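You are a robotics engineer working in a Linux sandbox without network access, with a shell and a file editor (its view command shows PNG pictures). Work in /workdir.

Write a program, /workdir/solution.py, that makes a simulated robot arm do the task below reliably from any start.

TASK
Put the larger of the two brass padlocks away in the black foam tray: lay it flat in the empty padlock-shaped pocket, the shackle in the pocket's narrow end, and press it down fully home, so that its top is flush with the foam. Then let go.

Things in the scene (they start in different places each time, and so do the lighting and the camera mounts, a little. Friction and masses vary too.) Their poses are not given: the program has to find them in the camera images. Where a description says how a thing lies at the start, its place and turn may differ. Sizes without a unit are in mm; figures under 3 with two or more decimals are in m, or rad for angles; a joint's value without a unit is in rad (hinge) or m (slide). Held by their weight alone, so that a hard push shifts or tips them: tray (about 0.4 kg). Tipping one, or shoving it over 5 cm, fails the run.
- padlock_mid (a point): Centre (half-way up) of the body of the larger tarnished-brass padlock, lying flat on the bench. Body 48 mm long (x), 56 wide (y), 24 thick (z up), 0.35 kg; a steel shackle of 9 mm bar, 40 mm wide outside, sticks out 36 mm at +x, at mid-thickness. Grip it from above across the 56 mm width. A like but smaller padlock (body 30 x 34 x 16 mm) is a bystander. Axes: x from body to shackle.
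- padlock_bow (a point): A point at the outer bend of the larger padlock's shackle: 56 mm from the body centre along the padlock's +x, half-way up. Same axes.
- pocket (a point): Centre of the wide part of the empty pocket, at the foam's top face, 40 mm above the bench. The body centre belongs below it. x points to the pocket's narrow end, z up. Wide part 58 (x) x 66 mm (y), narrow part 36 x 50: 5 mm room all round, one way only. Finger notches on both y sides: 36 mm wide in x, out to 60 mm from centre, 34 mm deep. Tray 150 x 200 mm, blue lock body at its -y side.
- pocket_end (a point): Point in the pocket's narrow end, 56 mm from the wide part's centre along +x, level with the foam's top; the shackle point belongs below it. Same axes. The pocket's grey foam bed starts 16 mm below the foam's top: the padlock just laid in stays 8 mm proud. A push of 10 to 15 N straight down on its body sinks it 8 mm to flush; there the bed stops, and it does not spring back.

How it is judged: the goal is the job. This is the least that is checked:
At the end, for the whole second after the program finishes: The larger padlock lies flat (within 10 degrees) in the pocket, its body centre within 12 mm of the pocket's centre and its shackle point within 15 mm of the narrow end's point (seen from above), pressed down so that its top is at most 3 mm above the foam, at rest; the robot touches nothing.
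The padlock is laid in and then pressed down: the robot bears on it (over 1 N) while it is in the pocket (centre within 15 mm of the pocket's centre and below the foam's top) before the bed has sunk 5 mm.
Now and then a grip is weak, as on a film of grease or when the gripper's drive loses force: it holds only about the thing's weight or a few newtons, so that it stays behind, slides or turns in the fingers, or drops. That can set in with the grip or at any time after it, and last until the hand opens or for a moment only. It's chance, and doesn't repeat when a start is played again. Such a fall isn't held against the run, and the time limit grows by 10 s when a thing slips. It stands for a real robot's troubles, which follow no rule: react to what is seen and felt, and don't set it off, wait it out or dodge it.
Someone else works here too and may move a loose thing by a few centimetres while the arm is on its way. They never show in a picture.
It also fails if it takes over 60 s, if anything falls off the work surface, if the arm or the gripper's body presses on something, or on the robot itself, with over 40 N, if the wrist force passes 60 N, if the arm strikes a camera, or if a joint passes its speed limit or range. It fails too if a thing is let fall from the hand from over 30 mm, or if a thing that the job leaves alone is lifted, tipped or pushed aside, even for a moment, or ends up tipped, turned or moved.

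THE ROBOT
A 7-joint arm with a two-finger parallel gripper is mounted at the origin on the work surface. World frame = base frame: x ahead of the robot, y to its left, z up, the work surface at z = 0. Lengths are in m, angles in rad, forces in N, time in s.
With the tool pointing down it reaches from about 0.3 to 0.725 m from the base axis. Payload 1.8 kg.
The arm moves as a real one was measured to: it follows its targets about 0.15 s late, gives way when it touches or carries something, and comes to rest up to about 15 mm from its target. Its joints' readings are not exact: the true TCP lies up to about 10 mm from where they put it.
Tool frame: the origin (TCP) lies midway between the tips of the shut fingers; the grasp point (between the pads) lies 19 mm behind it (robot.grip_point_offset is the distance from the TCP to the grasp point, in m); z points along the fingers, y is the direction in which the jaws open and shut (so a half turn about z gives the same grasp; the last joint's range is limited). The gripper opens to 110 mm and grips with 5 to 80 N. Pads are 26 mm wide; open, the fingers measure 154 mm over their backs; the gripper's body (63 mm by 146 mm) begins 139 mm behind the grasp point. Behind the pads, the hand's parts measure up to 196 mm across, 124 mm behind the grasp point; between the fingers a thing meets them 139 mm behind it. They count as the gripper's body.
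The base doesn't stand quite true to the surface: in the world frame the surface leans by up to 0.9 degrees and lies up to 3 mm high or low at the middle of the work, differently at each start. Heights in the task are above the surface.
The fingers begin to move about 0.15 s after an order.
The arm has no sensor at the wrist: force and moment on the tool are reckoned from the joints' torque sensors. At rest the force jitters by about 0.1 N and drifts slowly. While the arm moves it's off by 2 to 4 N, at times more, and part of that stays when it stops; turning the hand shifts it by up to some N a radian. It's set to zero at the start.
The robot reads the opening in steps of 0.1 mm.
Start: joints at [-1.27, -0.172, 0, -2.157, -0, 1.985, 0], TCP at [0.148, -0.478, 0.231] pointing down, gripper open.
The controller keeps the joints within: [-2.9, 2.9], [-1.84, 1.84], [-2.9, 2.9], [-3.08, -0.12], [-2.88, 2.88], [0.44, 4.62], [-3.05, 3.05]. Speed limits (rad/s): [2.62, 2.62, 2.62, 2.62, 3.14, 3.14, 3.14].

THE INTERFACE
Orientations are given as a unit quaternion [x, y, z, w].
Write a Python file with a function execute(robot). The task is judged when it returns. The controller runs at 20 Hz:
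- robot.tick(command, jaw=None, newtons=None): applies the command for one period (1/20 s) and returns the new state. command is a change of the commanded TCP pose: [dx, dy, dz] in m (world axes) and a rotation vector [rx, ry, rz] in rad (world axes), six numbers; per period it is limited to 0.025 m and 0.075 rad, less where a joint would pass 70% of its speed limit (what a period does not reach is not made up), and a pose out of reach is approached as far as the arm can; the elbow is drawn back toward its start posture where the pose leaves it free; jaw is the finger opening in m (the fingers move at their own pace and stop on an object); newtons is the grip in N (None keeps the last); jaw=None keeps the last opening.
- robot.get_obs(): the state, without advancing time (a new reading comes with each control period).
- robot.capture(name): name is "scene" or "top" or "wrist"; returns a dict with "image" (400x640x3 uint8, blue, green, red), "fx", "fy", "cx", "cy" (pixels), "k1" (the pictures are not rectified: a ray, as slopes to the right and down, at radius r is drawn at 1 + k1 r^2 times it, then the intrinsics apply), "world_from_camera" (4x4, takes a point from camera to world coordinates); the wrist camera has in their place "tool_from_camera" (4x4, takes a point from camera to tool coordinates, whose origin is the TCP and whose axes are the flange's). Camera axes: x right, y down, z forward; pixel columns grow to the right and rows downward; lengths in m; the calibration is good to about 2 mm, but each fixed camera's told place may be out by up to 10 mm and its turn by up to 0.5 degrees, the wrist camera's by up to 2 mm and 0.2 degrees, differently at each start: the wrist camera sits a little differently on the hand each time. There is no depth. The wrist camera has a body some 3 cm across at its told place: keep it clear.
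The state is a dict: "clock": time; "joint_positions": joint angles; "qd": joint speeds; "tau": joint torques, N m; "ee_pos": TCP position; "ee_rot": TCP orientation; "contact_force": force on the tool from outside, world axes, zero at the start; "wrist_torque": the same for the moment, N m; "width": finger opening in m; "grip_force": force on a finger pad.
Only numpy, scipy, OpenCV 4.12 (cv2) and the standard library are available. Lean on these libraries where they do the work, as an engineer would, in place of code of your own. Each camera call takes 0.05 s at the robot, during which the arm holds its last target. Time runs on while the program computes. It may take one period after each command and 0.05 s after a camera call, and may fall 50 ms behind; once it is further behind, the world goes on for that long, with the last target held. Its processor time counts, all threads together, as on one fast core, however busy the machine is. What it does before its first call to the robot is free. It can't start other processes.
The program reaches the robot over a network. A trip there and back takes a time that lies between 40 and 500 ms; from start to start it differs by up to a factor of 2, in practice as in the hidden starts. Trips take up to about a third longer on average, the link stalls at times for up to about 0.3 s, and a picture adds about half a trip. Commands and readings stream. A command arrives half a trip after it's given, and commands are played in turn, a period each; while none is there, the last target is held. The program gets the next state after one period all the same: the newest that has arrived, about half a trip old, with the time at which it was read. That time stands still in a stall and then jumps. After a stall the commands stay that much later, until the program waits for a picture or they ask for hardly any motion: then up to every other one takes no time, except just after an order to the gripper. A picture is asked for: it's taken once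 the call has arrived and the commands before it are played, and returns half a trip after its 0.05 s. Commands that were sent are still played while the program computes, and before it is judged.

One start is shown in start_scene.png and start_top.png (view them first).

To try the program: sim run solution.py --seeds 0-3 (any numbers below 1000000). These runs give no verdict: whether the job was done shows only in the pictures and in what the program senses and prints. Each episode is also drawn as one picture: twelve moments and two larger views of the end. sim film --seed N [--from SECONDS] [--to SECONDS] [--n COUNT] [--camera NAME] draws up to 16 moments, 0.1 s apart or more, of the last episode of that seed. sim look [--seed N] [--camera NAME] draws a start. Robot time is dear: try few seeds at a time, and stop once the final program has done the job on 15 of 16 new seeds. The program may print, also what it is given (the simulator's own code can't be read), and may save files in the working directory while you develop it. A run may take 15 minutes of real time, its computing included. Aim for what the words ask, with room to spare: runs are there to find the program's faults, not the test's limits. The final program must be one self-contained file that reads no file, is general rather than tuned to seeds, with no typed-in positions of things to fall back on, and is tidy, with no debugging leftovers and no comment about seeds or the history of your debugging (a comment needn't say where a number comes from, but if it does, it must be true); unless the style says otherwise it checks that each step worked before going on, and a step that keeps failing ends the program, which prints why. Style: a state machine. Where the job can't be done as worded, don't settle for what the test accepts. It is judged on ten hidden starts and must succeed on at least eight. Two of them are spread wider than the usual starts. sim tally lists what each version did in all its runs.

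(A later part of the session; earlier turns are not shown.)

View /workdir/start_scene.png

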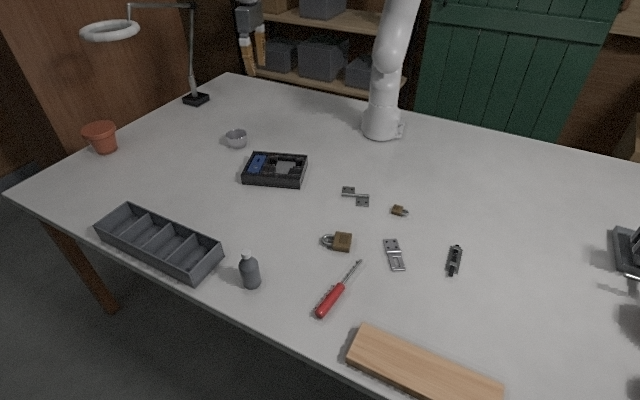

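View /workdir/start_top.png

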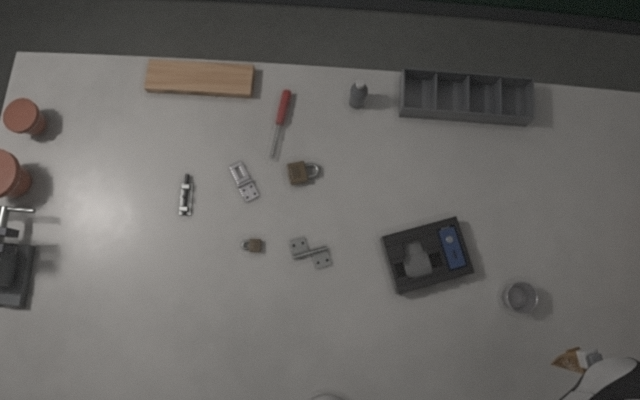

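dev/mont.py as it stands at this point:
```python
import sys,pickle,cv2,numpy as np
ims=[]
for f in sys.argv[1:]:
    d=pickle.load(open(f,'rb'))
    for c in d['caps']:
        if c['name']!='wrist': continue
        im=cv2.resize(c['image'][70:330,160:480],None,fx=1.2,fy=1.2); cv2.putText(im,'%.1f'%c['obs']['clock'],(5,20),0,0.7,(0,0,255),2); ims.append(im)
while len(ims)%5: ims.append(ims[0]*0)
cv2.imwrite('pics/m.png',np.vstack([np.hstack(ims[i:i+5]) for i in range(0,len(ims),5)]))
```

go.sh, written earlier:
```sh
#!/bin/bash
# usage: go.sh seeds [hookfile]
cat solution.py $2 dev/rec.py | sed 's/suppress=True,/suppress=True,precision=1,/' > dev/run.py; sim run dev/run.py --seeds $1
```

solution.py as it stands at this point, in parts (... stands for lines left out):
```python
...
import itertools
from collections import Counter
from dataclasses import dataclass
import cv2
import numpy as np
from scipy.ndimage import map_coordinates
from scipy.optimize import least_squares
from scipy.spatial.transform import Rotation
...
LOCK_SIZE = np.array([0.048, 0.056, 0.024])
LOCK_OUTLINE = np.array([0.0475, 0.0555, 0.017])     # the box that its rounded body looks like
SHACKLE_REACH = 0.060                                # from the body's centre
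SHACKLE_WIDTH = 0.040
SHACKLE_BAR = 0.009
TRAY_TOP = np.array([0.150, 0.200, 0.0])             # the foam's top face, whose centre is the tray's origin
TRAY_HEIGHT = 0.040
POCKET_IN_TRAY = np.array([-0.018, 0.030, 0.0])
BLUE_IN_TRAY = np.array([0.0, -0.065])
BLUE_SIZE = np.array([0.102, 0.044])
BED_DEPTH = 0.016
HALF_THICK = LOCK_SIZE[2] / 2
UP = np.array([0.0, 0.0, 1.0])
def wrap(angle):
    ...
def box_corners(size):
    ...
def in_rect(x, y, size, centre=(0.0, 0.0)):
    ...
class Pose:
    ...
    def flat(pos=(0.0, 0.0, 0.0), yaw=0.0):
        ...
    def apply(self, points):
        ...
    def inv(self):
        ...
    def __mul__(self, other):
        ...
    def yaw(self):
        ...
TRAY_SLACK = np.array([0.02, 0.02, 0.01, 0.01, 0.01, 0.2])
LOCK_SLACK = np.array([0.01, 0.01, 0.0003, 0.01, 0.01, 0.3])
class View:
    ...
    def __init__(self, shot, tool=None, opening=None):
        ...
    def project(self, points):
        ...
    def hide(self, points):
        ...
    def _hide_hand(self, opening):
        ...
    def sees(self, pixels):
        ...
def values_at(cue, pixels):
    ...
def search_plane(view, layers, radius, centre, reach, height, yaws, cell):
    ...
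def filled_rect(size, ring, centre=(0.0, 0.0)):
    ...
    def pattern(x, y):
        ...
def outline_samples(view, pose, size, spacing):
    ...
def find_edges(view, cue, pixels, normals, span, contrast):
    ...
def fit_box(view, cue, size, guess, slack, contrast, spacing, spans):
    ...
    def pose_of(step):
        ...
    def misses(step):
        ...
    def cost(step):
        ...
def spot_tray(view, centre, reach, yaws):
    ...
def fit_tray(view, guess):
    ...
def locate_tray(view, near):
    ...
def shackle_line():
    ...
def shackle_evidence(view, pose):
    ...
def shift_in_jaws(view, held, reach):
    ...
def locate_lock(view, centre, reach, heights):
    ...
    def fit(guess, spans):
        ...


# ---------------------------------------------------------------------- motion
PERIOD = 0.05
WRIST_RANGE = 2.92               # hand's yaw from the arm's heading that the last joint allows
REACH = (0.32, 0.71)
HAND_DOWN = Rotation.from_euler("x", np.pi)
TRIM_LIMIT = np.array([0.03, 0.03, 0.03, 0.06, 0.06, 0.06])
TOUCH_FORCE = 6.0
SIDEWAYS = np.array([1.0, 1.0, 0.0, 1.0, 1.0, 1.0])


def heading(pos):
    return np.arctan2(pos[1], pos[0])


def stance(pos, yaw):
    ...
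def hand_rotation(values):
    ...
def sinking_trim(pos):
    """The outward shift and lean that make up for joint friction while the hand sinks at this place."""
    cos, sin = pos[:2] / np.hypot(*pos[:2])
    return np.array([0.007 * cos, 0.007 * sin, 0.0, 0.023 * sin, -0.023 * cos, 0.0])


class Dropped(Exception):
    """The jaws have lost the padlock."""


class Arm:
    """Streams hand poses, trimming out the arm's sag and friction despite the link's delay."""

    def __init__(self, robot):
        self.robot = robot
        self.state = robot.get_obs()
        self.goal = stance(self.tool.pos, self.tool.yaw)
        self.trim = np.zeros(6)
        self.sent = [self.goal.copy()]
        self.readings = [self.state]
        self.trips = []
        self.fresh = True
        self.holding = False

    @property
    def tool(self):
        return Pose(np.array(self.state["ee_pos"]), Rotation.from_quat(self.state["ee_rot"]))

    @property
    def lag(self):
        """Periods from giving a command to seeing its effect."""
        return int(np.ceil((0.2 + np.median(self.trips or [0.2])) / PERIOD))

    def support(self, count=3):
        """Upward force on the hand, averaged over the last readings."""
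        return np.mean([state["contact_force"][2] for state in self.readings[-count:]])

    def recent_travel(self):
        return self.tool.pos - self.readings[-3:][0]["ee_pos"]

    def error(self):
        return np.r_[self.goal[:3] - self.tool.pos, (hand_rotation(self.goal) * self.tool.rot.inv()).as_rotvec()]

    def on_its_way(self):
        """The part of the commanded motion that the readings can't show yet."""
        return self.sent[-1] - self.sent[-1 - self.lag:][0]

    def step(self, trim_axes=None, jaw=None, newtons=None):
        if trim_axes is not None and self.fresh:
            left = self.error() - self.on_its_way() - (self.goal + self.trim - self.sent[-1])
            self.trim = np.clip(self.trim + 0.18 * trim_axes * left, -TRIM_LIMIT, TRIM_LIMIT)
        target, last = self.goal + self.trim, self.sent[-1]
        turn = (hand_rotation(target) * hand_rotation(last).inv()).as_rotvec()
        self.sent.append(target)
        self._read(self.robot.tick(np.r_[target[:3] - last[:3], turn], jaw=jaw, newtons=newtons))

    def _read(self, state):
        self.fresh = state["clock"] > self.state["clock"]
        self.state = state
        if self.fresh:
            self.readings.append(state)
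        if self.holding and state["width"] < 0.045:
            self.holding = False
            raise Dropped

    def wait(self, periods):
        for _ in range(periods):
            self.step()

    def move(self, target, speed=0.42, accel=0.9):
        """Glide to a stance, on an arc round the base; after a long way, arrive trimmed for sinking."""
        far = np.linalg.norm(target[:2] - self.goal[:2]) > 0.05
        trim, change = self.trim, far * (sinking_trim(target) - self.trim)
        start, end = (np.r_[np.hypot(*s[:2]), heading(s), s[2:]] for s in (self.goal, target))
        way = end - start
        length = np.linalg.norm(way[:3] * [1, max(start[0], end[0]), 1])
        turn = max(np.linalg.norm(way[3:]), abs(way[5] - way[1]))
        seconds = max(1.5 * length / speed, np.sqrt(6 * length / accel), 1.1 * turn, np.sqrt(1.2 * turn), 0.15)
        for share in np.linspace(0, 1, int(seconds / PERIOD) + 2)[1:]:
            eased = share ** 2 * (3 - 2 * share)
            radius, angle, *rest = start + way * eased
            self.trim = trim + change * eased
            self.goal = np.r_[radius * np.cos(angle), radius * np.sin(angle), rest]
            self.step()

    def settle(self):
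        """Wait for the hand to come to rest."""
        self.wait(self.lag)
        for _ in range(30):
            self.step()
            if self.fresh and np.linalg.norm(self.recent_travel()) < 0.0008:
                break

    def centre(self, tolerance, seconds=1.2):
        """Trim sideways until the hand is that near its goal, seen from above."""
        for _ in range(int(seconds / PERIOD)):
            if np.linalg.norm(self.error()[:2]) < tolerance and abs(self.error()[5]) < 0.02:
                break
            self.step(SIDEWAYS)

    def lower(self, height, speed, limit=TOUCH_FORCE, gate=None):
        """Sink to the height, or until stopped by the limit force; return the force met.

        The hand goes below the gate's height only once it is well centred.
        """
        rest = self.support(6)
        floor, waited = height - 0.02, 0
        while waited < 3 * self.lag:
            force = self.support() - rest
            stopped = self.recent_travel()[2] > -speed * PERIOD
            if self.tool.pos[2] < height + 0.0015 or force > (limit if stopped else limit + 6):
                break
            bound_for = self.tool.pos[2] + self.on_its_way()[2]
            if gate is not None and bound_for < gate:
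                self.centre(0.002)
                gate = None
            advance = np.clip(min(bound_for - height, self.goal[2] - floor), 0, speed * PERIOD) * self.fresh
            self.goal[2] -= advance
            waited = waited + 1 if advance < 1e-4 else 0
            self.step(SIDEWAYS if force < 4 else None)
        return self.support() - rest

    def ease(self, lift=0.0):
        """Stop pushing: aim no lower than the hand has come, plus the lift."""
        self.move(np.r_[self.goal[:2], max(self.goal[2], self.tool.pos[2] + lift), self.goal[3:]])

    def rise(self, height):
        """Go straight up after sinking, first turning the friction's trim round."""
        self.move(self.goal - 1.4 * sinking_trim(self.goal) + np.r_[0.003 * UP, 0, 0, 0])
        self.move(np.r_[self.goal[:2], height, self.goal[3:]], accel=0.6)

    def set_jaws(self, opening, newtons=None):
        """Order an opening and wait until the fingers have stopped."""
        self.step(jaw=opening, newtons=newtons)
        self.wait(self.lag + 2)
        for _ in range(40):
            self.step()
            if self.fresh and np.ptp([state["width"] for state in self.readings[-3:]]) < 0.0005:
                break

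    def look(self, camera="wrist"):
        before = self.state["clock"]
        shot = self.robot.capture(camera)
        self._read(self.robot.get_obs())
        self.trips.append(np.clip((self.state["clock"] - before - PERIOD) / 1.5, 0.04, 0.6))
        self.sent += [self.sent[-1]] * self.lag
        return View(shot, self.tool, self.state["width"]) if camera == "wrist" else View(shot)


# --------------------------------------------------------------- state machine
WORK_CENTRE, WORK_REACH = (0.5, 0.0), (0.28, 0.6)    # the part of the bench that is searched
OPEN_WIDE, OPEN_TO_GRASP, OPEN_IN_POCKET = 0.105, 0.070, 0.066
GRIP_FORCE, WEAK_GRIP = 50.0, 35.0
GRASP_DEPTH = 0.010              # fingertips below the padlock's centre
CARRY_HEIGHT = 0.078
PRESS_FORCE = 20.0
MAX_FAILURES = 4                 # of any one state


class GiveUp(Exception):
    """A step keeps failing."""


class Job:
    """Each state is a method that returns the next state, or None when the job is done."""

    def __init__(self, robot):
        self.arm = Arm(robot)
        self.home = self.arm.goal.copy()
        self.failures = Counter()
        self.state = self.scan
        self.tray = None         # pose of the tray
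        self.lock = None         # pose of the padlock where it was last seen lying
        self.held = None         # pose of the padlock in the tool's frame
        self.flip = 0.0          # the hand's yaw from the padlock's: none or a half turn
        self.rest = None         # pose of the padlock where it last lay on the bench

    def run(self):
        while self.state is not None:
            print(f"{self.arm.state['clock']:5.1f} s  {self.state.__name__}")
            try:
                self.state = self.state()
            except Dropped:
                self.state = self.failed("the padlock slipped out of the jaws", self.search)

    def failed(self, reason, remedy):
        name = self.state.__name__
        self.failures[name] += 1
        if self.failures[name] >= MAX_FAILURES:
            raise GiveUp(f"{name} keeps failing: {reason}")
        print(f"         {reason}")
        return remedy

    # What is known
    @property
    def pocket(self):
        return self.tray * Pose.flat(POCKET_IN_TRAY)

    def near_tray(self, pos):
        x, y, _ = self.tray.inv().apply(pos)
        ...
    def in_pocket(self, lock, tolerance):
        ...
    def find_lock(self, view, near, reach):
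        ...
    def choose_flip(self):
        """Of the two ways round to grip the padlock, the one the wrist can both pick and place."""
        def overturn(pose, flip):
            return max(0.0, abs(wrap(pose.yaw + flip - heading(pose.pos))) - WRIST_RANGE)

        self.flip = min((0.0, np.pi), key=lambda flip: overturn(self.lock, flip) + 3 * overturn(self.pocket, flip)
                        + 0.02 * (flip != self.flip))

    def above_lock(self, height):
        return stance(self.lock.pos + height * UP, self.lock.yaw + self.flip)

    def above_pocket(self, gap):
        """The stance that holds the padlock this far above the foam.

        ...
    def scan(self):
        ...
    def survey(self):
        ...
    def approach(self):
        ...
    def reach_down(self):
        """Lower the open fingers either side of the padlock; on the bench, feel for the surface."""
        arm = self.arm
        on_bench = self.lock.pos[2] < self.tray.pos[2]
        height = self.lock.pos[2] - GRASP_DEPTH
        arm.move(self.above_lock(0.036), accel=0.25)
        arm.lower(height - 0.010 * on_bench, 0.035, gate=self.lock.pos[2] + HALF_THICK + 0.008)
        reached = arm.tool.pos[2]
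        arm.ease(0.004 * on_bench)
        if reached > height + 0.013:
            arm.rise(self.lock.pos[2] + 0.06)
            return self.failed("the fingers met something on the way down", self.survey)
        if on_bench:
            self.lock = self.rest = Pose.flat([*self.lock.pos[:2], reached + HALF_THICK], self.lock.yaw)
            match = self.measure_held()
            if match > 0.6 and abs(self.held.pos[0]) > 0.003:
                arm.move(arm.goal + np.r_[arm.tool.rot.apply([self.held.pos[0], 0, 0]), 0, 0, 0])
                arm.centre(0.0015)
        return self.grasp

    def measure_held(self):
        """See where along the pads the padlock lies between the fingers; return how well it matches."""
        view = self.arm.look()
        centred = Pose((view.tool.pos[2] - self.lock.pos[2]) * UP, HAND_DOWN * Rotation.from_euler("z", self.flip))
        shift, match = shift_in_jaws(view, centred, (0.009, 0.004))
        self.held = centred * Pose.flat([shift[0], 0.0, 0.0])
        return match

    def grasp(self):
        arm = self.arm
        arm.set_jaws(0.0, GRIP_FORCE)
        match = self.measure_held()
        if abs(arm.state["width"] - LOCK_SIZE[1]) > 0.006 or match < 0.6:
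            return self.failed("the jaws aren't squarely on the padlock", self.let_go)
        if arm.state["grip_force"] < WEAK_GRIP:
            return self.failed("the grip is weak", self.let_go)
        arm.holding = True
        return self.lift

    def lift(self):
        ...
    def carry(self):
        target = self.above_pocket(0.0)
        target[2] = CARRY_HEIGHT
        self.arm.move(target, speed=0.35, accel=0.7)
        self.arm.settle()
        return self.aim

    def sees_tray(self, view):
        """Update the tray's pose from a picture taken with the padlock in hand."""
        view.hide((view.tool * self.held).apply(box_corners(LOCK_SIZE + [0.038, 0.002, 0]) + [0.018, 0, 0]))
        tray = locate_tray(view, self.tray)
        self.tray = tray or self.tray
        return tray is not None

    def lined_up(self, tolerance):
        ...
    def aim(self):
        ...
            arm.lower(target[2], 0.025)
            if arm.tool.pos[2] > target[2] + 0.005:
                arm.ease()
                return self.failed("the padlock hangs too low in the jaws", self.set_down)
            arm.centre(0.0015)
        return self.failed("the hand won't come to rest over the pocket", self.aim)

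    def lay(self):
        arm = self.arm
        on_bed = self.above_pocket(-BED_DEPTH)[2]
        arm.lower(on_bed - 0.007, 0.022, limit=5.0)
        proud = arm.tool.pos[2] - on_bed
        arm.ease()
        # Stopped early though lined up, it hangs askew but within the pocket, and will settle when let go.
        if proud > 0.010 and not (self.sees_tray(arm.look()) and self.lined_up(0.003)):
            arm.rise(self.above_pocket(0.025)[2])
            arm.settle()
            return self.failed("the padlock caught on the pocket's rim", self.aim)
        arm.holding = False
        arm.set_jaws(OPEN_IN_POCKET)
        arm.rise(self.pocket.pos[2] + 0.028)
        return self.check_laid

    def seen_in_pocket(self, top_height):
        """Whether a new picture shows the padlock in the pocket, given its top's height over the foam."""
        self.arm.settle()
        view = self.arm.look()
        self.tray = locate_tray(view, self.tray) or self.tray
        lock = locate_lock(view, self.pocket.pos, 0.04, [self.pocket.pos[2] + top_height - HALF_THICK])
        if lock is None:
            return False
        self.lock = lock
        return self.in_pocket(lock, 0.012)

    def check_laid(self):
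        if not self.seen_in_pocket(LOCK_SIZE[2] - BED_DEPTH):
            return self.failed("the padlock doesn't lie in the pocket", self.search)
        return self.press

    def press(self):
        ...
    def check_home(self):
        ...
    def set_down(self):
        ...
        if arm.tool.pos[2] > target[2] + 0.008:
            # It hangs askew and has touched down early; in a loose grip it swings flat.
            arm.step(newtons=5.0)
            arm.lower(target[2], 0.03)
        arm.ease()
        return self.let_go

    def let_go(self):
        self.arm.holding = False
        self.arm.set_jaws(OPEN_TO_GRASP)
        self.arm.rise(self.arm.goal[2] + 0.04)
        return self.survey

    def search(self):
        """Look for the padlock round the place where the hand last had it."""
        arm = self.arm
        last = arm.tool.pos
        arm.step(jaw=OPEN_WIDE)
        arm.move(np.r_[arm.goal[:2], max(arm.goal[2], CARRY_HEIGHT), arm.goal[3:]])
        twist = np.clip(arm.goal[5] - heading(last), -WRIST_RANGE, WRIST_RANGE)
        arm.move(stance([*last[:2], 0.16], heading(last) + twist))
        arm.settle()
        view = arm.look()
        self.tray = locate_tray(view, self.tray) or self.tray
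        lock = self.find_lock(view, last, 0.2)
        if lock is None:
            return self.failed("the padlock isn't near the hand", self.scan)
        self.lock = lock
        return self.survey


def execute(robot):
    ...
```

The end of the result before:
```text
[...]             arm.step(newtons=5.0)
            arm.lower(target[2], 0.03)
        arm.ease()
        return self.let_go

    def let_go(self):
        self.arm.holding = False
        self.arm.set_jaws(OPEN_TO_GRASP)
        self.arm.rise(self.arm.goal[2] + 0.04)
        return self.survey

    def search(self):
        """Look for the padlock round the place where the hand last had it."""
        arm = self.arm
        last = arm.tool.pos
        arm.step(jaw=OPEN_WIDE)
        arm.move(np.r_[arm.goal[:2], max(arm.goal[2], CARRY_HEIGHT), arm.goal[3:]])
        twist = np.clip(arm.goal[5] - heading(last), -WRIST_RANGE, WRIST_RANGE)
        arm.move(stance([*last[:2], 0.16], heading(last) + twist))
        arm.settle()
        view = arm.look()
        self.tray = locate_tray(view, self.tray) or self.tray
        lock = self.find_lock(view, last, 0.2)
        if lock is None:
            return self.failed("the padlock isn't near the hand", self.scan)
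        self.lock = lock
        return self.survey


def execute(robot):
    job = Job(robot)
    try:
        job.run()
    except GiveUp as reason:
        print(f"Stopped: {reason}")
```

```bash
cd /workdir; python3 - <<'E'
s=open('solution.py').read()
def rep(a,b,n=1):
    global s
    assert s.count(a)==n,(s.count(a),a); s=s.replace(a,b)
rep('''        # Stopped early though lined up, it hangs askew but within the pocket, and will settle when let go.
        if proud > 0.010 and not (self.sees_tray(arm.look()) and self.lined_up(0.003)):
''','''        # Stopped a little early though lined up, it hangs askew within the pocket and settles when let go.
        laid = proud < 0.010 or (proud < 0.020 and self.sees_tray(arm.look()) and self.lined_up(0.003))
        if not laid:
''')
rep('''        self.tray = locate_tray(view, self.tray) or self.tray
        lock = self.find_lock(view, last, 0.2)''','''        if np.linalg.norm(last[:2] - self.pocket.pos[:2]) < 0.08:
            self.tray = locate_tray(view, self.tray) or self.tray
        lock = self.find_lock(view, last, 0.2)''')
rep('''    def step(self, trim_axes=None, jaw=None, newtons=None):
        if trim_axes is not None and self.fresh:
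''','''    def step(self, trimming=False, jaw=None, newtons=None):
        """One period toward the goal. Trimming works off the error that the commands on their way won't mend."""
        if trimming and self.fresh:
''')
rep("0.18 * trim_axes * left","TRIM_GAIN * left")
rep("SIDEWAYS = np.array([1.0, 1.0, 0.0, 1.0, 1.0, 1.0])\n","")
rep("TRIM_LIMIT = np","TRIM_GAIN = 0.18 * np.array([1, 1, 0, 1, 1, 1])      # per period; the height isn't trimmed\nTRIM_LIMIT = np")
rep("self.step(SIDEWAYS if force < 4 else None)","self.step(trimming=force < 4)")
rep("self.step(SIDEWAYS)","self.step(trimming=True)")
# helpers belong with the other helpers, ahead of the states
def take(a,b):
    global s
    i=s.index(a); j=s.index(b,i); t=s[i:j]; s=s[:i]+s[j:]; return t
h=take("    def measure_held","    def grasp")+take("    def sees_tray","    def aim")+take("    def seen_in_pocket","    def check_laid")
rep("    # States\n",h+"    # States\n")
rep("    # What is known\n","    # Measurements and targets\n")
rep("    def grasp(self):\n",'    def grasp(self):\n        """Close the jaws; check their opening, their force and the padlock\'s place in them."""\n')
rep("    def lay(self):\n",'    def lay(self):\n        """Lower the padlock until it rests on the bed, then open the jaws and withdraw."""\n')
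open('solution.py','w').write(s)
E
cat > dev/h.py <<'E'

WRIST_RANGE=2.70
Job.choose_flip=lambda s:None
E
dev/go.sh 21 dev/h.py; python3 dev/mont.py $(ls -t data/r_* | head -1)
python3 - <<'E'
import pickle,glob,numpy as np
from scipy.spatial.transform import Rotation as R
for f in sorted(glob.glob('/workdir/data/r_*')):
    L=pickle.load(open(f,'rb'))['log']; o=max((l[2] for l in L),key=lambda o:abs(o['joint_positions'][6])); x=R.from_quat(o['ee_rot']).apply([1,0,0])
    tw=(np.arctan2(x[1],x[0])-np.arctan2(o['ee_pos'][1],o['ee_pos'][0])+np.pi)%(2*np.pi)-np.pi
    if abs(tw)>2.4: print(f[-9:],round(o['joint_positions'][6],3),round(tw,3))
E
```

View /workdir/pics/m.png

```text
seed 21: ran (56.21 s, 0.1 s of it while the program computed)
  peaks (forces smoothed over 0.04 s; joint_speed as a share of its limit): {'wrist_N': 12.62, 'joint_speed': 0.27}
  printed:
      0.0 s  scan
      0.9 s  survey
      6.8 s  approach
      8.8 s  reach_down
     11.8 s  grasp
     12.9 s  lift
             the padlock has shifted in the jaws
     14.4 s  set_down
     16.7 s  let_go
     18.4 s  survey
     20.3 s  approach
     22.2 s  reach_down
     25.3 s  grasp
     26.4 s  lift
             the padlock has shifted in the jaws
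     27.9 s  set_down
     30.2 s  let_go
     31.8 s  survey
     33.8 s  approach
     35.7 s  reach_down
     38.7 s  grasp
     39.8 s  lift
             the padlock has shifted in the jaws
     41.4 s  set_down
     43.6 s  let_go
     45.3 s  survey
     47.2 s  approach
     49.1 s  reach_down
     52.1 s  grasp
     53.2 s  lift
    Stopped: lift keeps failing: the padlock has shifted in the jaws
    /workdir/data/r_921927644.pkl
seed 21 drawn, picture: /workdir/pics/film_40_21.png
1 run
08984.pkl -2.419 2.433
25097.pkl -2.87 2.899
25733.pkl 2.955 -2.897
46054.pkl -2.807 2.817
46765.pkl -2.836 2.832
47799.pkl 2.596 -2.592
70684.pkl 2.861 -2.883
71599.pkl 2.659 -2.655
94852.pkl 2.634 -2.64
27644.pkl -2.7 2.701
```

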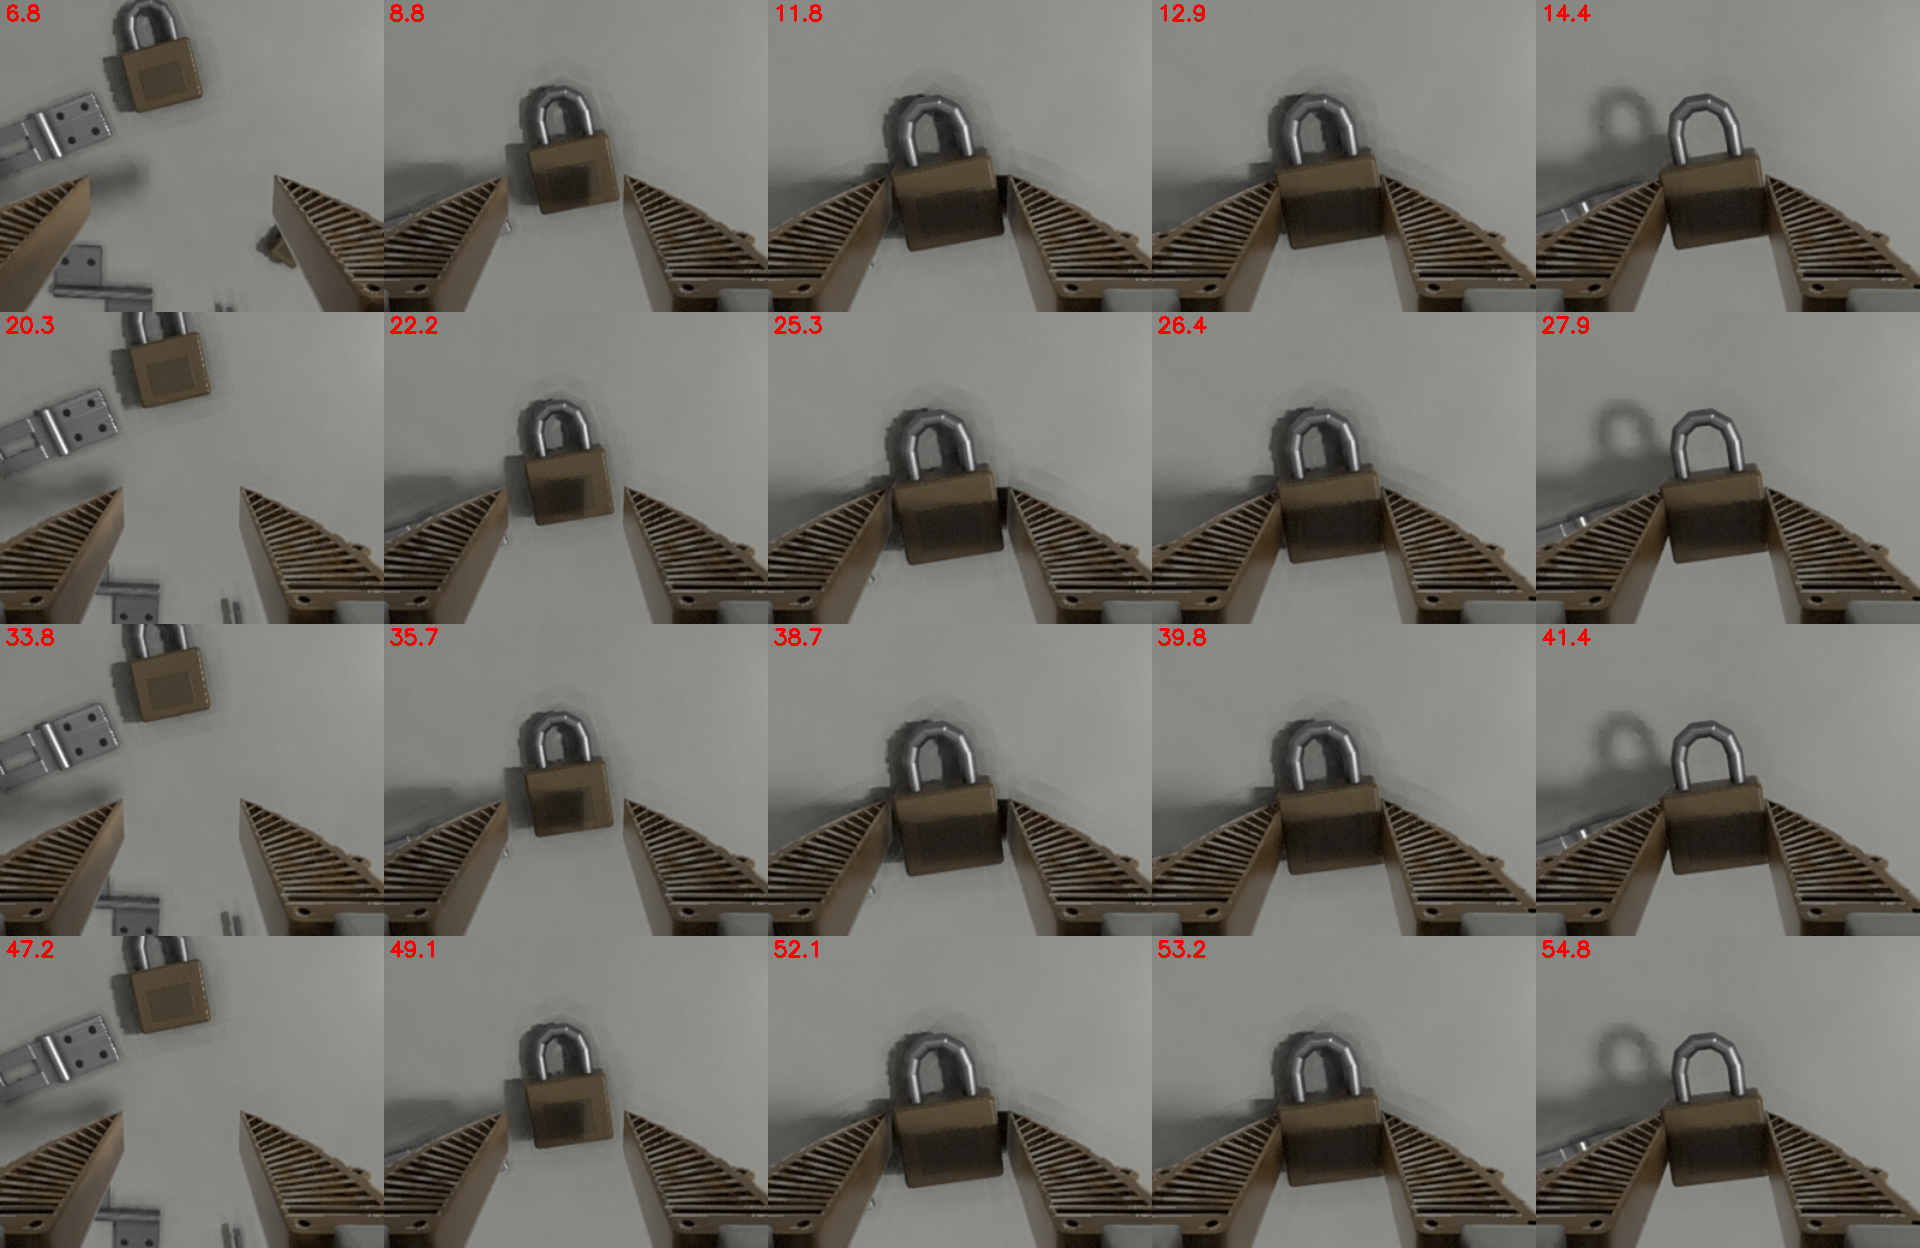

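```bash
cd /workdir; python3 - <<'E'
s=open('solution.py').read()
def rep(a,b,n=1):
    global s
    assert s.count(a)==n,(s.count(a),a); s=s.replace(a,b)
i=s.index("        def overturn(pose, flip)"); j=s.index("    def above_lock")
s=s[:i]+'''        def overturn(pose, flip, spare):
            return max(0.0, abs(wrap(pose.yaw + flip - heading(pose.pos))) + spare - WRIST_RANGE)

        def cost(flip):
            return overturn(self.lock, flip, 0.0) + 10 * overturn(self.pocket, flip, 0.07) + 0.02 * (flip != self.flip)

        self.flip = min((0.0, np.pi), key=cost)

    def skew(self):
        """How much further the hand would have to turn to be square to the padlock."""
        return wrap(self.lock.yaw + self.flip - self.arm.goal[5])

'''+s[j:]
rep('''            return self.failed("the fingers met something on the way down", self.survey)
''','''            return self.failed("the fingers met something on the way down", self.survey)
        if abs(self.skew()) > 0.04:
            return self.failed("the wrist can't turn square to the padlock", self.swivel)
''')
rep('''    def let_go(self):''','''    def swivel(self):
        """Turn the padlock where it lies until the wrist can get square to it."""
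        turn = -self.skew() - np.copysign(0.08, self.skew())
        self.arm.set_jaws(0.0, GRIP_FORCE)
        self.arm.move(self.arm.goal + [0, 0, 0, 0, 0, turn])
        self.lock = self.lock * Pose.flat(yaw=turn)
        self.arm.settle()
        return self.let_go

    def let_go(self):''')
open('solution.py','w').write(s)
E
dev/go.sh 21 dev/h.py; sim run solution.py --seeds 200-203
```

```text
seed 21: ran (44.53 s, 0.4 s of it while the program computed)
  peaks (forces smoothed over 0.04 s; joint_speed as a share of its limit): {'wrist_N': 26.77, 'joint_speed': 0.32}
  printed:
      0.0 s  scan
      0.9 s  survey
      6.9 s  approach
      8.9 s  reach_down
             the wrist can't turn square to the padlock
     11.5 s  swivel
     13.3 s  let_go
     14.9 s  survey
     16.9 s  approach
     18.9 s  reach_down
     21.9 s  grasp
     23.0 s  lift
     24.5 s  carry
     28.9 s  aim
     32.5 s  lay
     36.1 s  check_laid
     37.0 s  press
             pushed with 20 N; fingertips -1.7 mm from the foam's top
     42.1 s  check_home
    Done: the padlock lies flush in its pocket, +2 and -1 mm from the centre.
    /workdir/data/r_921935925.pkl
seed 21 drawn, picture: /workdir/pics/film_41_21.png
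1 run
seed 200: ran (28.14 s, 0.16 s of it while the program computed)
  peaks (forces smoothed over 0.04 s; joint_speed as a share of its limit): {'wrist_N': 25.47, 'joint_speed': 0.43}
  printed:
      0.0 s  scan
      0.8 s  survey
      5.8 s  approach
      7.4 s  reach_down
     10.2 s  grasp
     11.0 s  lift
     12.3 s  carry
     15.4 s  aim
     17.9 s  lay
     21.0 s  check_laid
     21.7 s  press
             pushed with 21 N; fingertips +0.3 mm from the foam's top
     26.0 s  check_home
    Done: the padlock lies flush in its pocket, -1 and +0 mm from the centre.
seed 201: ran (30.38 s, 0.23 s of it while the program computed)
  peaks (forces smoothed over 0.04 s; joint_speed as a share of its limit): {'wrist_N': 27.81, 'joint_speed': 0.42}
  printed:
      0.0 s  scan
      0.9 s  survey
      5.7 s  approach
      7.5 s  reach_down
     10.6 s  grasp
     11.6 s  lift
     13.1 s  carry
     16.3 s  aim
     19.1 s  lay
     22.6 s  check_laid
     23.5 s  press
             pushed with 20 N; fingertips -0.1 mm from the foam's top
     28.1 s  check_home
    Done: the padlock lies flush in its pocket, +2 and -1 mm from the centre.
seed 202: ran (28.37 s, 0.16 s of it while the program computed)
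  peaks (forces smoothed over 0.04 s; joint_speed as a share of its limit): {'wrist_N': 27.28, 'joint_speed': 0.18}
  printed:
      0.0 s  scan
      0.8 s  survey
      5.2 s  approach
      7.0 s  reach_down
     10.0 s  grasp
     10.9 s  lift
     12.4 s  carry
     15.2 s  aim
     17.6 s  lay
     21.0 s  check_laid
     21.8 s  press
             pushed with 20 N; fingertips +0.5 mm from the foam's top
     26.2 s  check_home
    Done: the padlock lies flush in its pocket, +2 and -2 mm from the centre.
seed 203: ran (28.35 s, 0.17 s of it while the program computed)
  peaks (forces smoothed over 0.04 s; joint_speed as a share of its limit): {'wrist_N': 28.12, 'joint_speed': 0.31}; upsets: ['padlock was moved 23 mm at 3.5 s']
  printed:
      0.0 s  scan
      0.9 s  survey
      4.8 s  approach
      6.5 s  reach_down
      9.6 s  grasp
     10.7 s  lift
     12.2 s  carry
     14.4 s  aim
     17.3 s  lay
     20.7 s  check_laid
     21.6 s  press
             pushed with 21 N; fingertips +1.6 mm from the foam's top
     26.0 s  check_home
    Done: the padlock lies flush in its pocket, +2 and -3 mm from the centre.
seed 200 drawn, picture: /workdir/pics/film_45_200.png
seed 201 drawn, picture: /workdir/pics/film_45_201.png
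seed 202 drawn, picture: /workdir/pics/film_45_202.png
seed 203 drawn, picture: /workdir/pics/film_45_203.png
4 run
```

```bash
cd /workdir; for r in 204-207 208-211 212-215; do sim run solution.py --seeds $r | tee -a dev/final.log | grep -v " s  [a-z_]*$\|printed\|drawn"; done
```

```text
seed 204: ran (29.9 s, 0.38 s of it while the program computed)
  peaks (forces smoothed over 0.04 s; joint_speed as a share of its limit): {'wrist_N': 26.28, 'joint_speed': 0.21}
             pushed with 20 N; fingertips -0.1 mm from the foam's top
    Done: the padlock lies flush in its pocket, -0 and -1 mm from the centre.
seed 205: ran (27.12 s, 0.33 s of it while the program computed)
  peaks (forces smoothed over 0.04 s; joint_speed as a share of its limit): {'wrist_N': 22.64, 'joint_speed': 0.41}; upsets: ['padlock was moved 21 mm at 3.4 s']
             pushed with 20 N; fingertips -0.8 mm from the foam's top
    Done: the padlock lies flush in its pocket, +2 and -1 mm from the centre.
seed 206: ran (41.08 s, 0.14 s of it while the program computed)
  peaks (forces smoothed over 0.04 s; joint_speed as a share of its limit): {'wrist_N': 25.88, 'joint_speed': 0.28}; upsets: ['padlock was moved 22 mm at 5.3 s']
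             the grip is weak
             pushed with 21 N; fingertips -2.5 mm from the foam's top
    Done: the padlock lies flush in its pocket, +2 and -2 mm from the centre.
seed 207: ran (27.68 s, 0.31 s of it while the program computed)
  peaks (forces smoothed over 0.04 s; joint_speed as a share of its limit): {'wrist_N': 21.54, 'joint_speed': 0.29}; upsets: ['padlock was moved 16 mm at 3.3 s']
             pushed with 20 N; fingertips -0.5 mm from the foam's top
    Done: the padlock lies flush in its pocket, +3 and -3 mm from the centre.
4 run
seed 208: ran (30.13 s, 0.33 s of it while the program computed)
  peaks (forces smoothed over 0.04 s; joint_speed as a share of its limit): {'wrist_N': 25.98, 'joint_speed': 0.38}
             pushed with 20 N; fingertips -1.7 mm from the foam's top
    Done: the padlock lies flush in its pocket, +1 and -2 mm from the centre.
seed 209: ran (42.27 s, 0.48 s of it while the program computed)
  peaks (forces smoothed over 0.04 s; joint_speed as a share of its limit): {'wrist_N': 25.6, 'joint_speed': 0.44}
             the wrist can't turn square to the padlock
             pushed with 20 N; fingertips -1.6 mm from the foam's top
    Done: the padlock lies flush in its pocket, +2 and -1 mm from the centre.
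seed 210: ran (31.52 s, 0.2 s of it while the program computed)
  peaks (forces smoothed over 0.04 s; joint_speed as a share of its limit): {'wrist_N': 22.99, 'joint_speed': 0.28}; upsets: ['padlock was moved 23 mm at 5.0 s']
             pushed with 21 N; fingertips -0.4 mm from the foam's top
    Done: the padlock lies flush in its pocket, +3 and -5 mm from the centre.
seed 211: ran (29.92 s, 0.28 s of it while the program computed)
  peaks (forces smoothed over 0.04 s; joint_speed as a share of its limit): {'wrist_N': 22.17, 'joint_speed': 0.37}; upsets: ['padlock was moved 22 mm at 4.7 s']
             pushed with 21 N; fingertips +0.1 mm from the foam's top
    Done: the padlock lies flush in its pocket, +3 and -0 mm from the centre.
4 run
seed 212: ran (30.52 s, 0.42 s of it while the program computed)
  peaks (forces smoothed over 0.04 s; joint_speed as a share of its limit): {'wrist_N': 21.55, 'joint_speed': 0.34}
             pushed with 20 N; fingertips -1.7 mm from the foam's top
    Done: the padlock lies flush in its pocket, +8 and -6 mm from the centre.
seed 213: ran (30.27 s, 0.43 s of it while the program computed)
  peaks (forces smoothed over 0.04 s; joint_speed as a share of its limit): {'wrist_N': 26.16, 'joint_speed': 0.36}
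             pushed with 20 N; fingertips -1.0 mm from the foam's top
    Done: the padlock lies flush in its pocket, +8 and -4 mm from the centre.
seed 214: ran (30.01 s, 0.44 s of it while the program computed)
  peaks (forces smoothed over 0.04 s; joint_speed as a share of its limit): {'wrist_N': 24.01, 'joint_speed': 0.27}; upsets: ['padlock was moved 24 mm at 3.4 s']
             pushed with 20 N; fingertips -2.1 mm from the foam's top
    Done: the padlock lies flush in its pocket, +1 and -5 mm from the centre.
seed 215: ran (28.97 s, 0.35 s of it while the program computed)
  peaks (forces smoothed over 0.04 s; joint_speed as a share of its limit): {'wrist_N': 24.9, 'joint_speed': 0.43}; upsets: ['padlock was moved 25 mm at 3.7 s']
             pushed with 20 N; fingertips -0.1 mm from the foam's top
    Done: the padlock lies flush in its pocket, -2 and -2 mm from the centre.
4 run
```

```bash
cd /workdir; for s in $(seq 200 215); do echo $s $(sim look --seed $s --camera top | sed 's/picture: //') $(ls pics/film_*_$s.png | tail -1); done > dev/pairs.txt
python3 - <<'E'
import cv2,numpy as np
W=[];D=[]
for l in open('/workdir/dev/pairs.txt'):
    s,a,f=l.split(); a=cv2.imread(a); f=cv2.imread('/workdir/'+f); b=f[675:,600:]; w=f[675:,:600]
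    w=w[90:330,130:470].copy(); cv2.putText(w,s,(5,20),0,0.7,(0,0,255),2); W.append(cv2.resize(w,None,fx=1.4,fy=1.4))
    # align the start picture to the film's end view
    g=lambda i:cv2.cvtColor(i,cv2.COLOR_BGR2GRAY); o=cv2.SIFT_create(contrastThreshold=0.01)
    k1,d1=o.detectAndCompute(g(a),None);k2,d2=o.detectAndCompute(g(b),None)
    m=[p for p,q in cv2.BFMatcher().knnMatch(d1,d2,k=2) if p.distance<0.75*q.distance]
    M,_=cv2.estimateAffine2D(np.float32([k1[p.queryIdx].pt for p in m]),np.float32([k2[p.trainIdx].pt for p in m]),ransacReprojThreshold=1)
    a2=g(cv2.warpAffine(a,M,b.shape[1::-1])); b2=g(b); d=np.dstack([b2,b2,a2])[70:330,60:420]
    d=cv2.resize(np.clip(d*1.4,0,255).astype(np.uint8),None,fx=1.33,fy=1.33); cv2.putText(d,s,(5,20),0,0.7,(0,255,255),2); D.append(d)
for n,L in (('m',W),('m0',D)): cv2.imwrite('/workdir/pics/%s.png'%n,np.vstack([np.hstack(L[i:i+4]) for i in range(0,16,4)]))
E
sim tally solution.py; grep -n "DEV\|seed" solution.py; awk 'length>120' solution.py
```

View /workdir/pics/m.png

View /workdir/pics/m0.png

```text
versions 1-4: 10 runs
version 5, dev/run.py: 4 runs, on seeds 9-12; peak wrist force 25 N, highest fall 1 mm, largest shift of a thing to be left alone 0 mm
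version 6, dev/run.py: 4 runs, on seeds 9,11,13-14; peak wrist force 26 N, highest fall 0 mm, largest shift of a thing to be left alone 0 mm
version 7, dev/run.py: 6 runs, on seeds 20-25; peak wrist force 30 N, highest fall 21 mm, largest shift of a thing to be left alone 0 mm
version 8, dev/run.py: 4 runs, on seeds 26-29; peak wrist force 26 N, highest fall 46 mm, largest shift of a thing to be left alone 7 mm
version 9, dev/run.py: 4 runs, on seeds 26,29-31; peak wrist force 26 N, highest fall 50 mm, largest shift of a thing to be left alone 2 mm
version 10, dev/run.py: 1 runs, on seeds 26; peak wrist force 26 N, highest fall 32 mm, largest shift of a thing to be left alone 3 mm
version 11, dev/run.py: 4 runs, on seeds 32-35; peak wrist force 28 N, highest fall 0 mm, largest shift of a thing to be left alone 0 mm
version 12, dev/run.py: 1 runs, on seeds 33; peak wrist force 26 N, highest fall 0 mm, largest shift of a thing to be left alone 0 mm
version 13, dev/run.py: 1 runs, on seeds 32; peak wrist force 23 N, highest fall 0 mm, largest shift of a thing to be left alone 0 mm
version 14, dev/run.py: 1 runs, on seeds 21; peak wrist force 13 N, highest fall 0 mm, largest shift of a thing to be left alone 0 mm
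version 15, dev/run.py: 1 runs, on seeds 21; peak wrist force 27 N, highest fall 0 mm, largest shift of a thing to be left alone 0 mm
version 16, solution.py as it stands: 16 runs, on seeds 200-215; peak wrist force 28 N, highest fall 0 mm, largest shift of a thing to be left alone 0 mm
```

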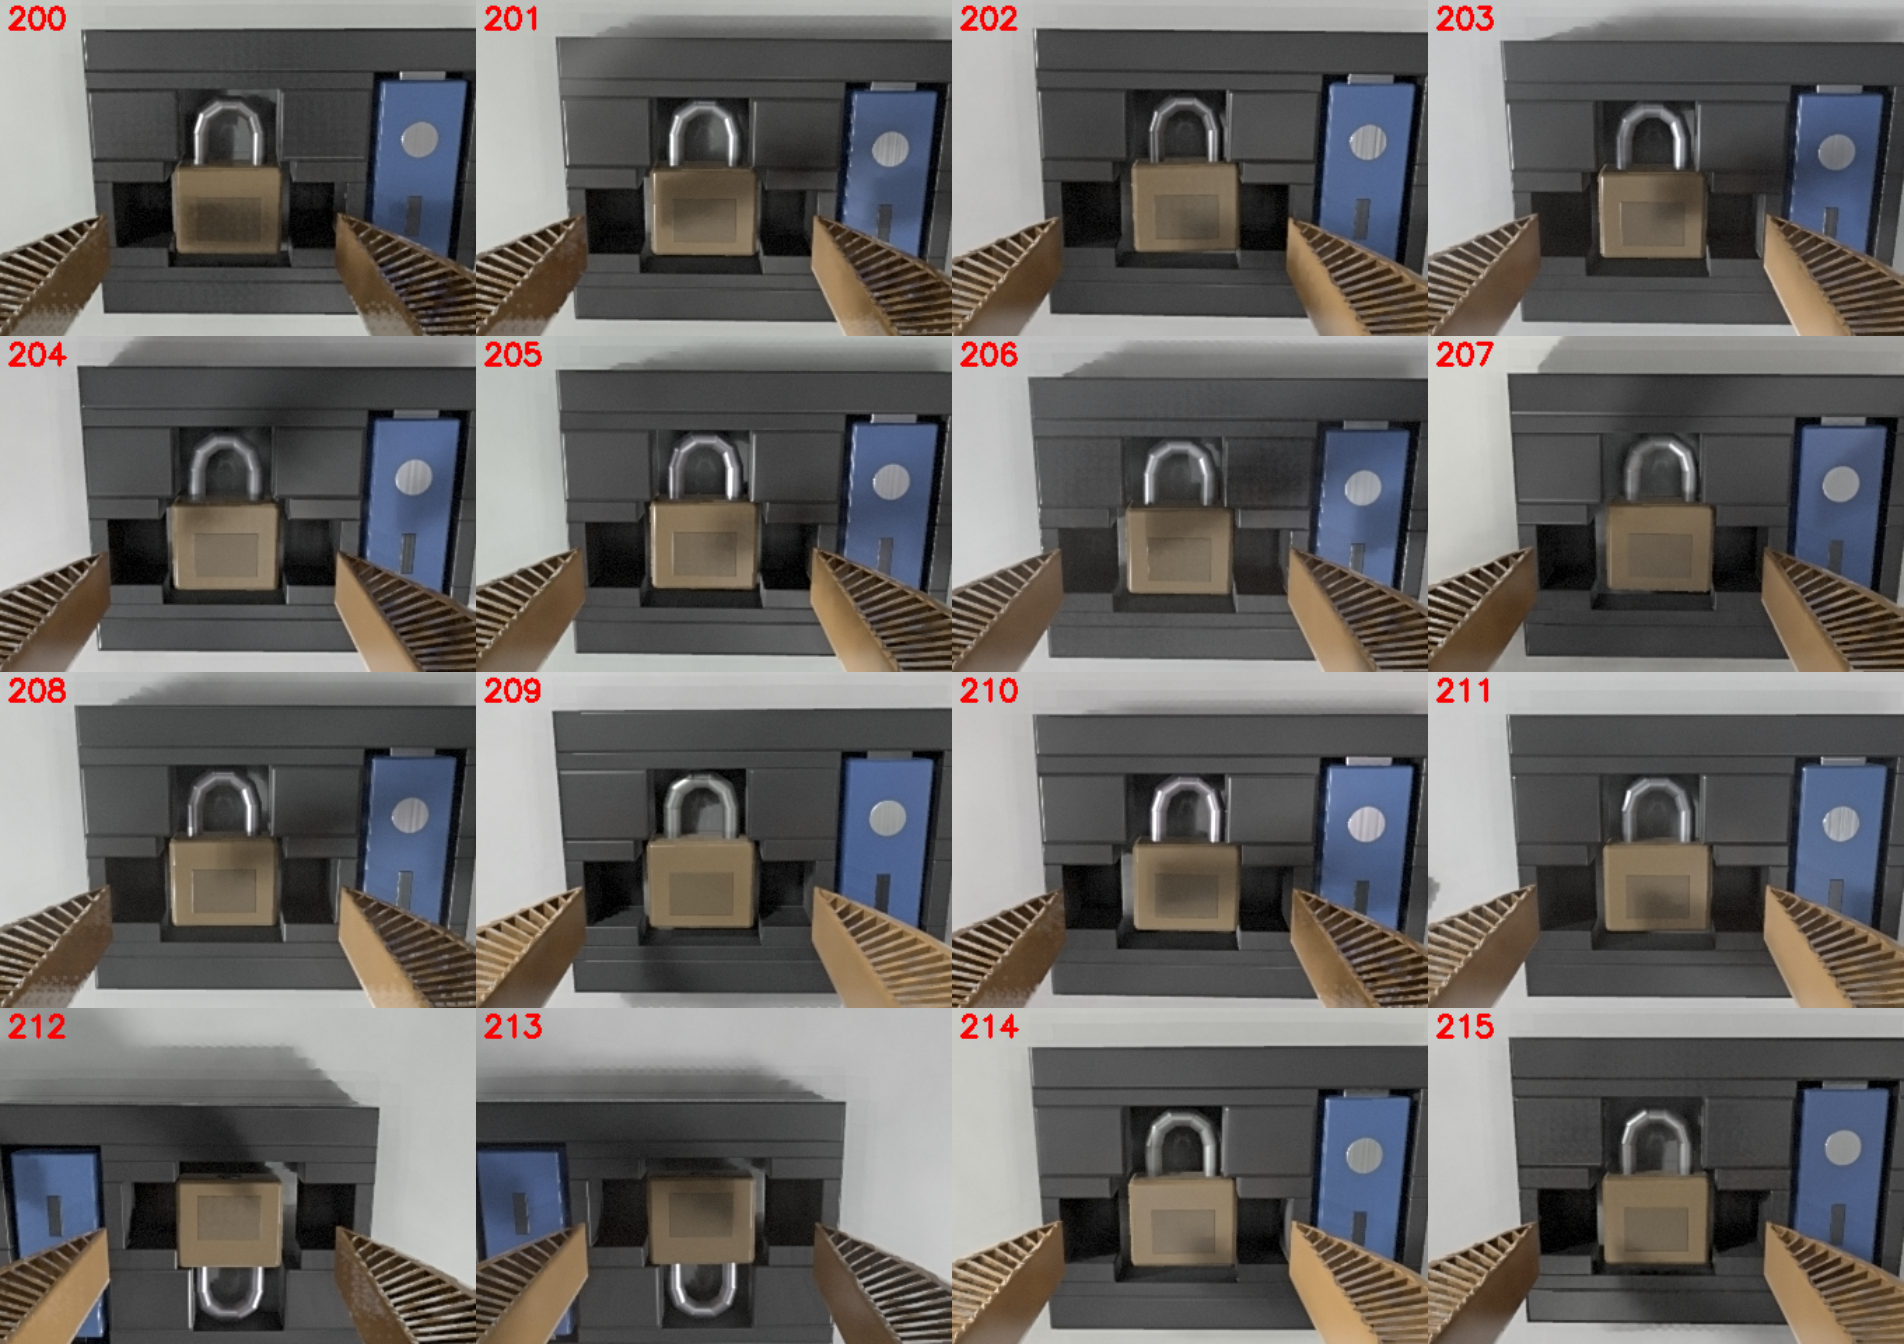

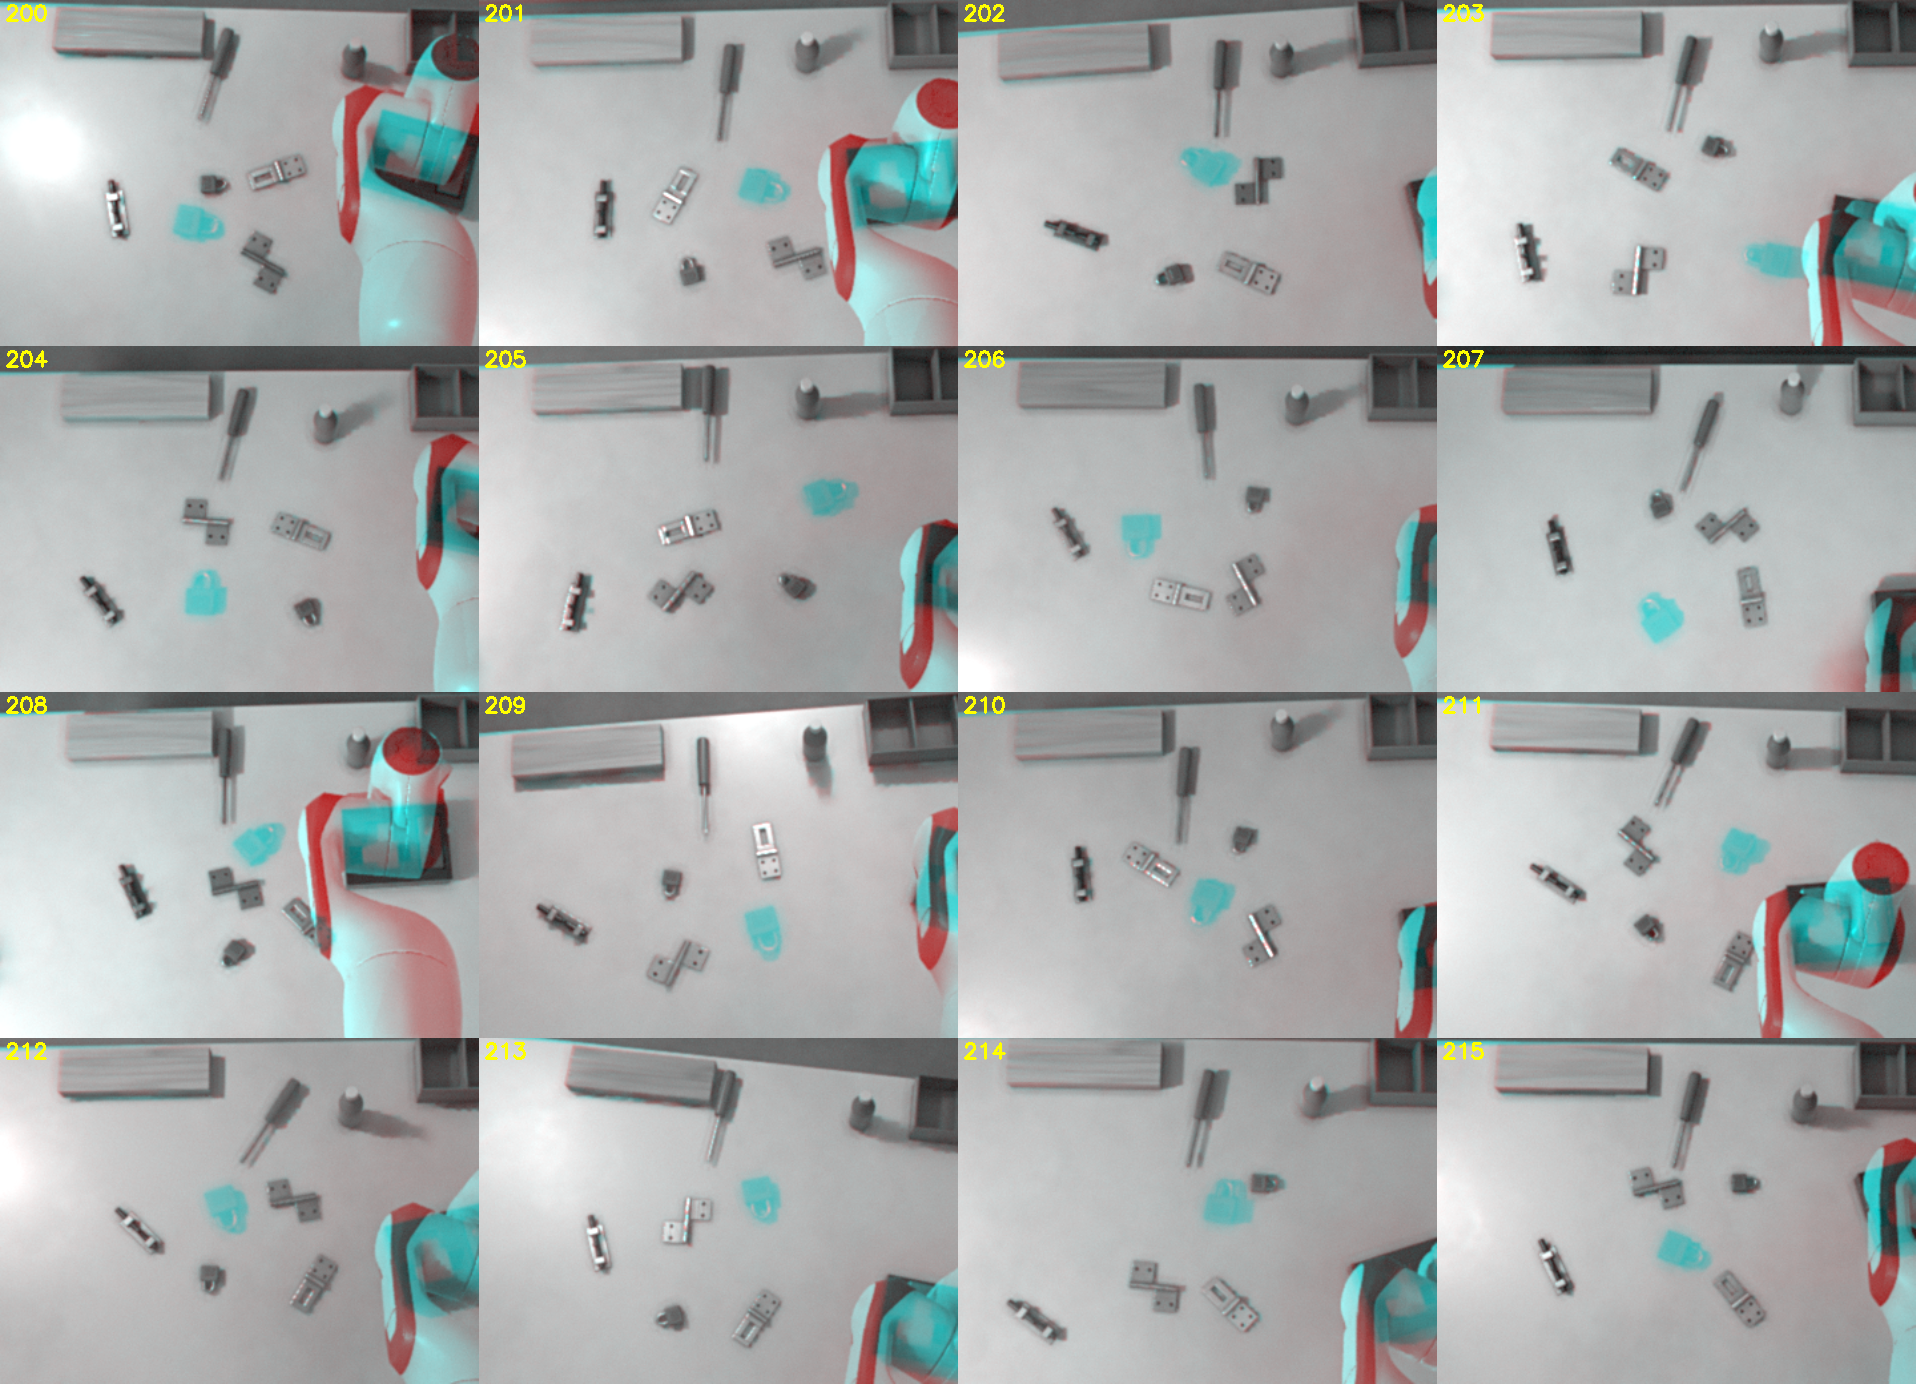

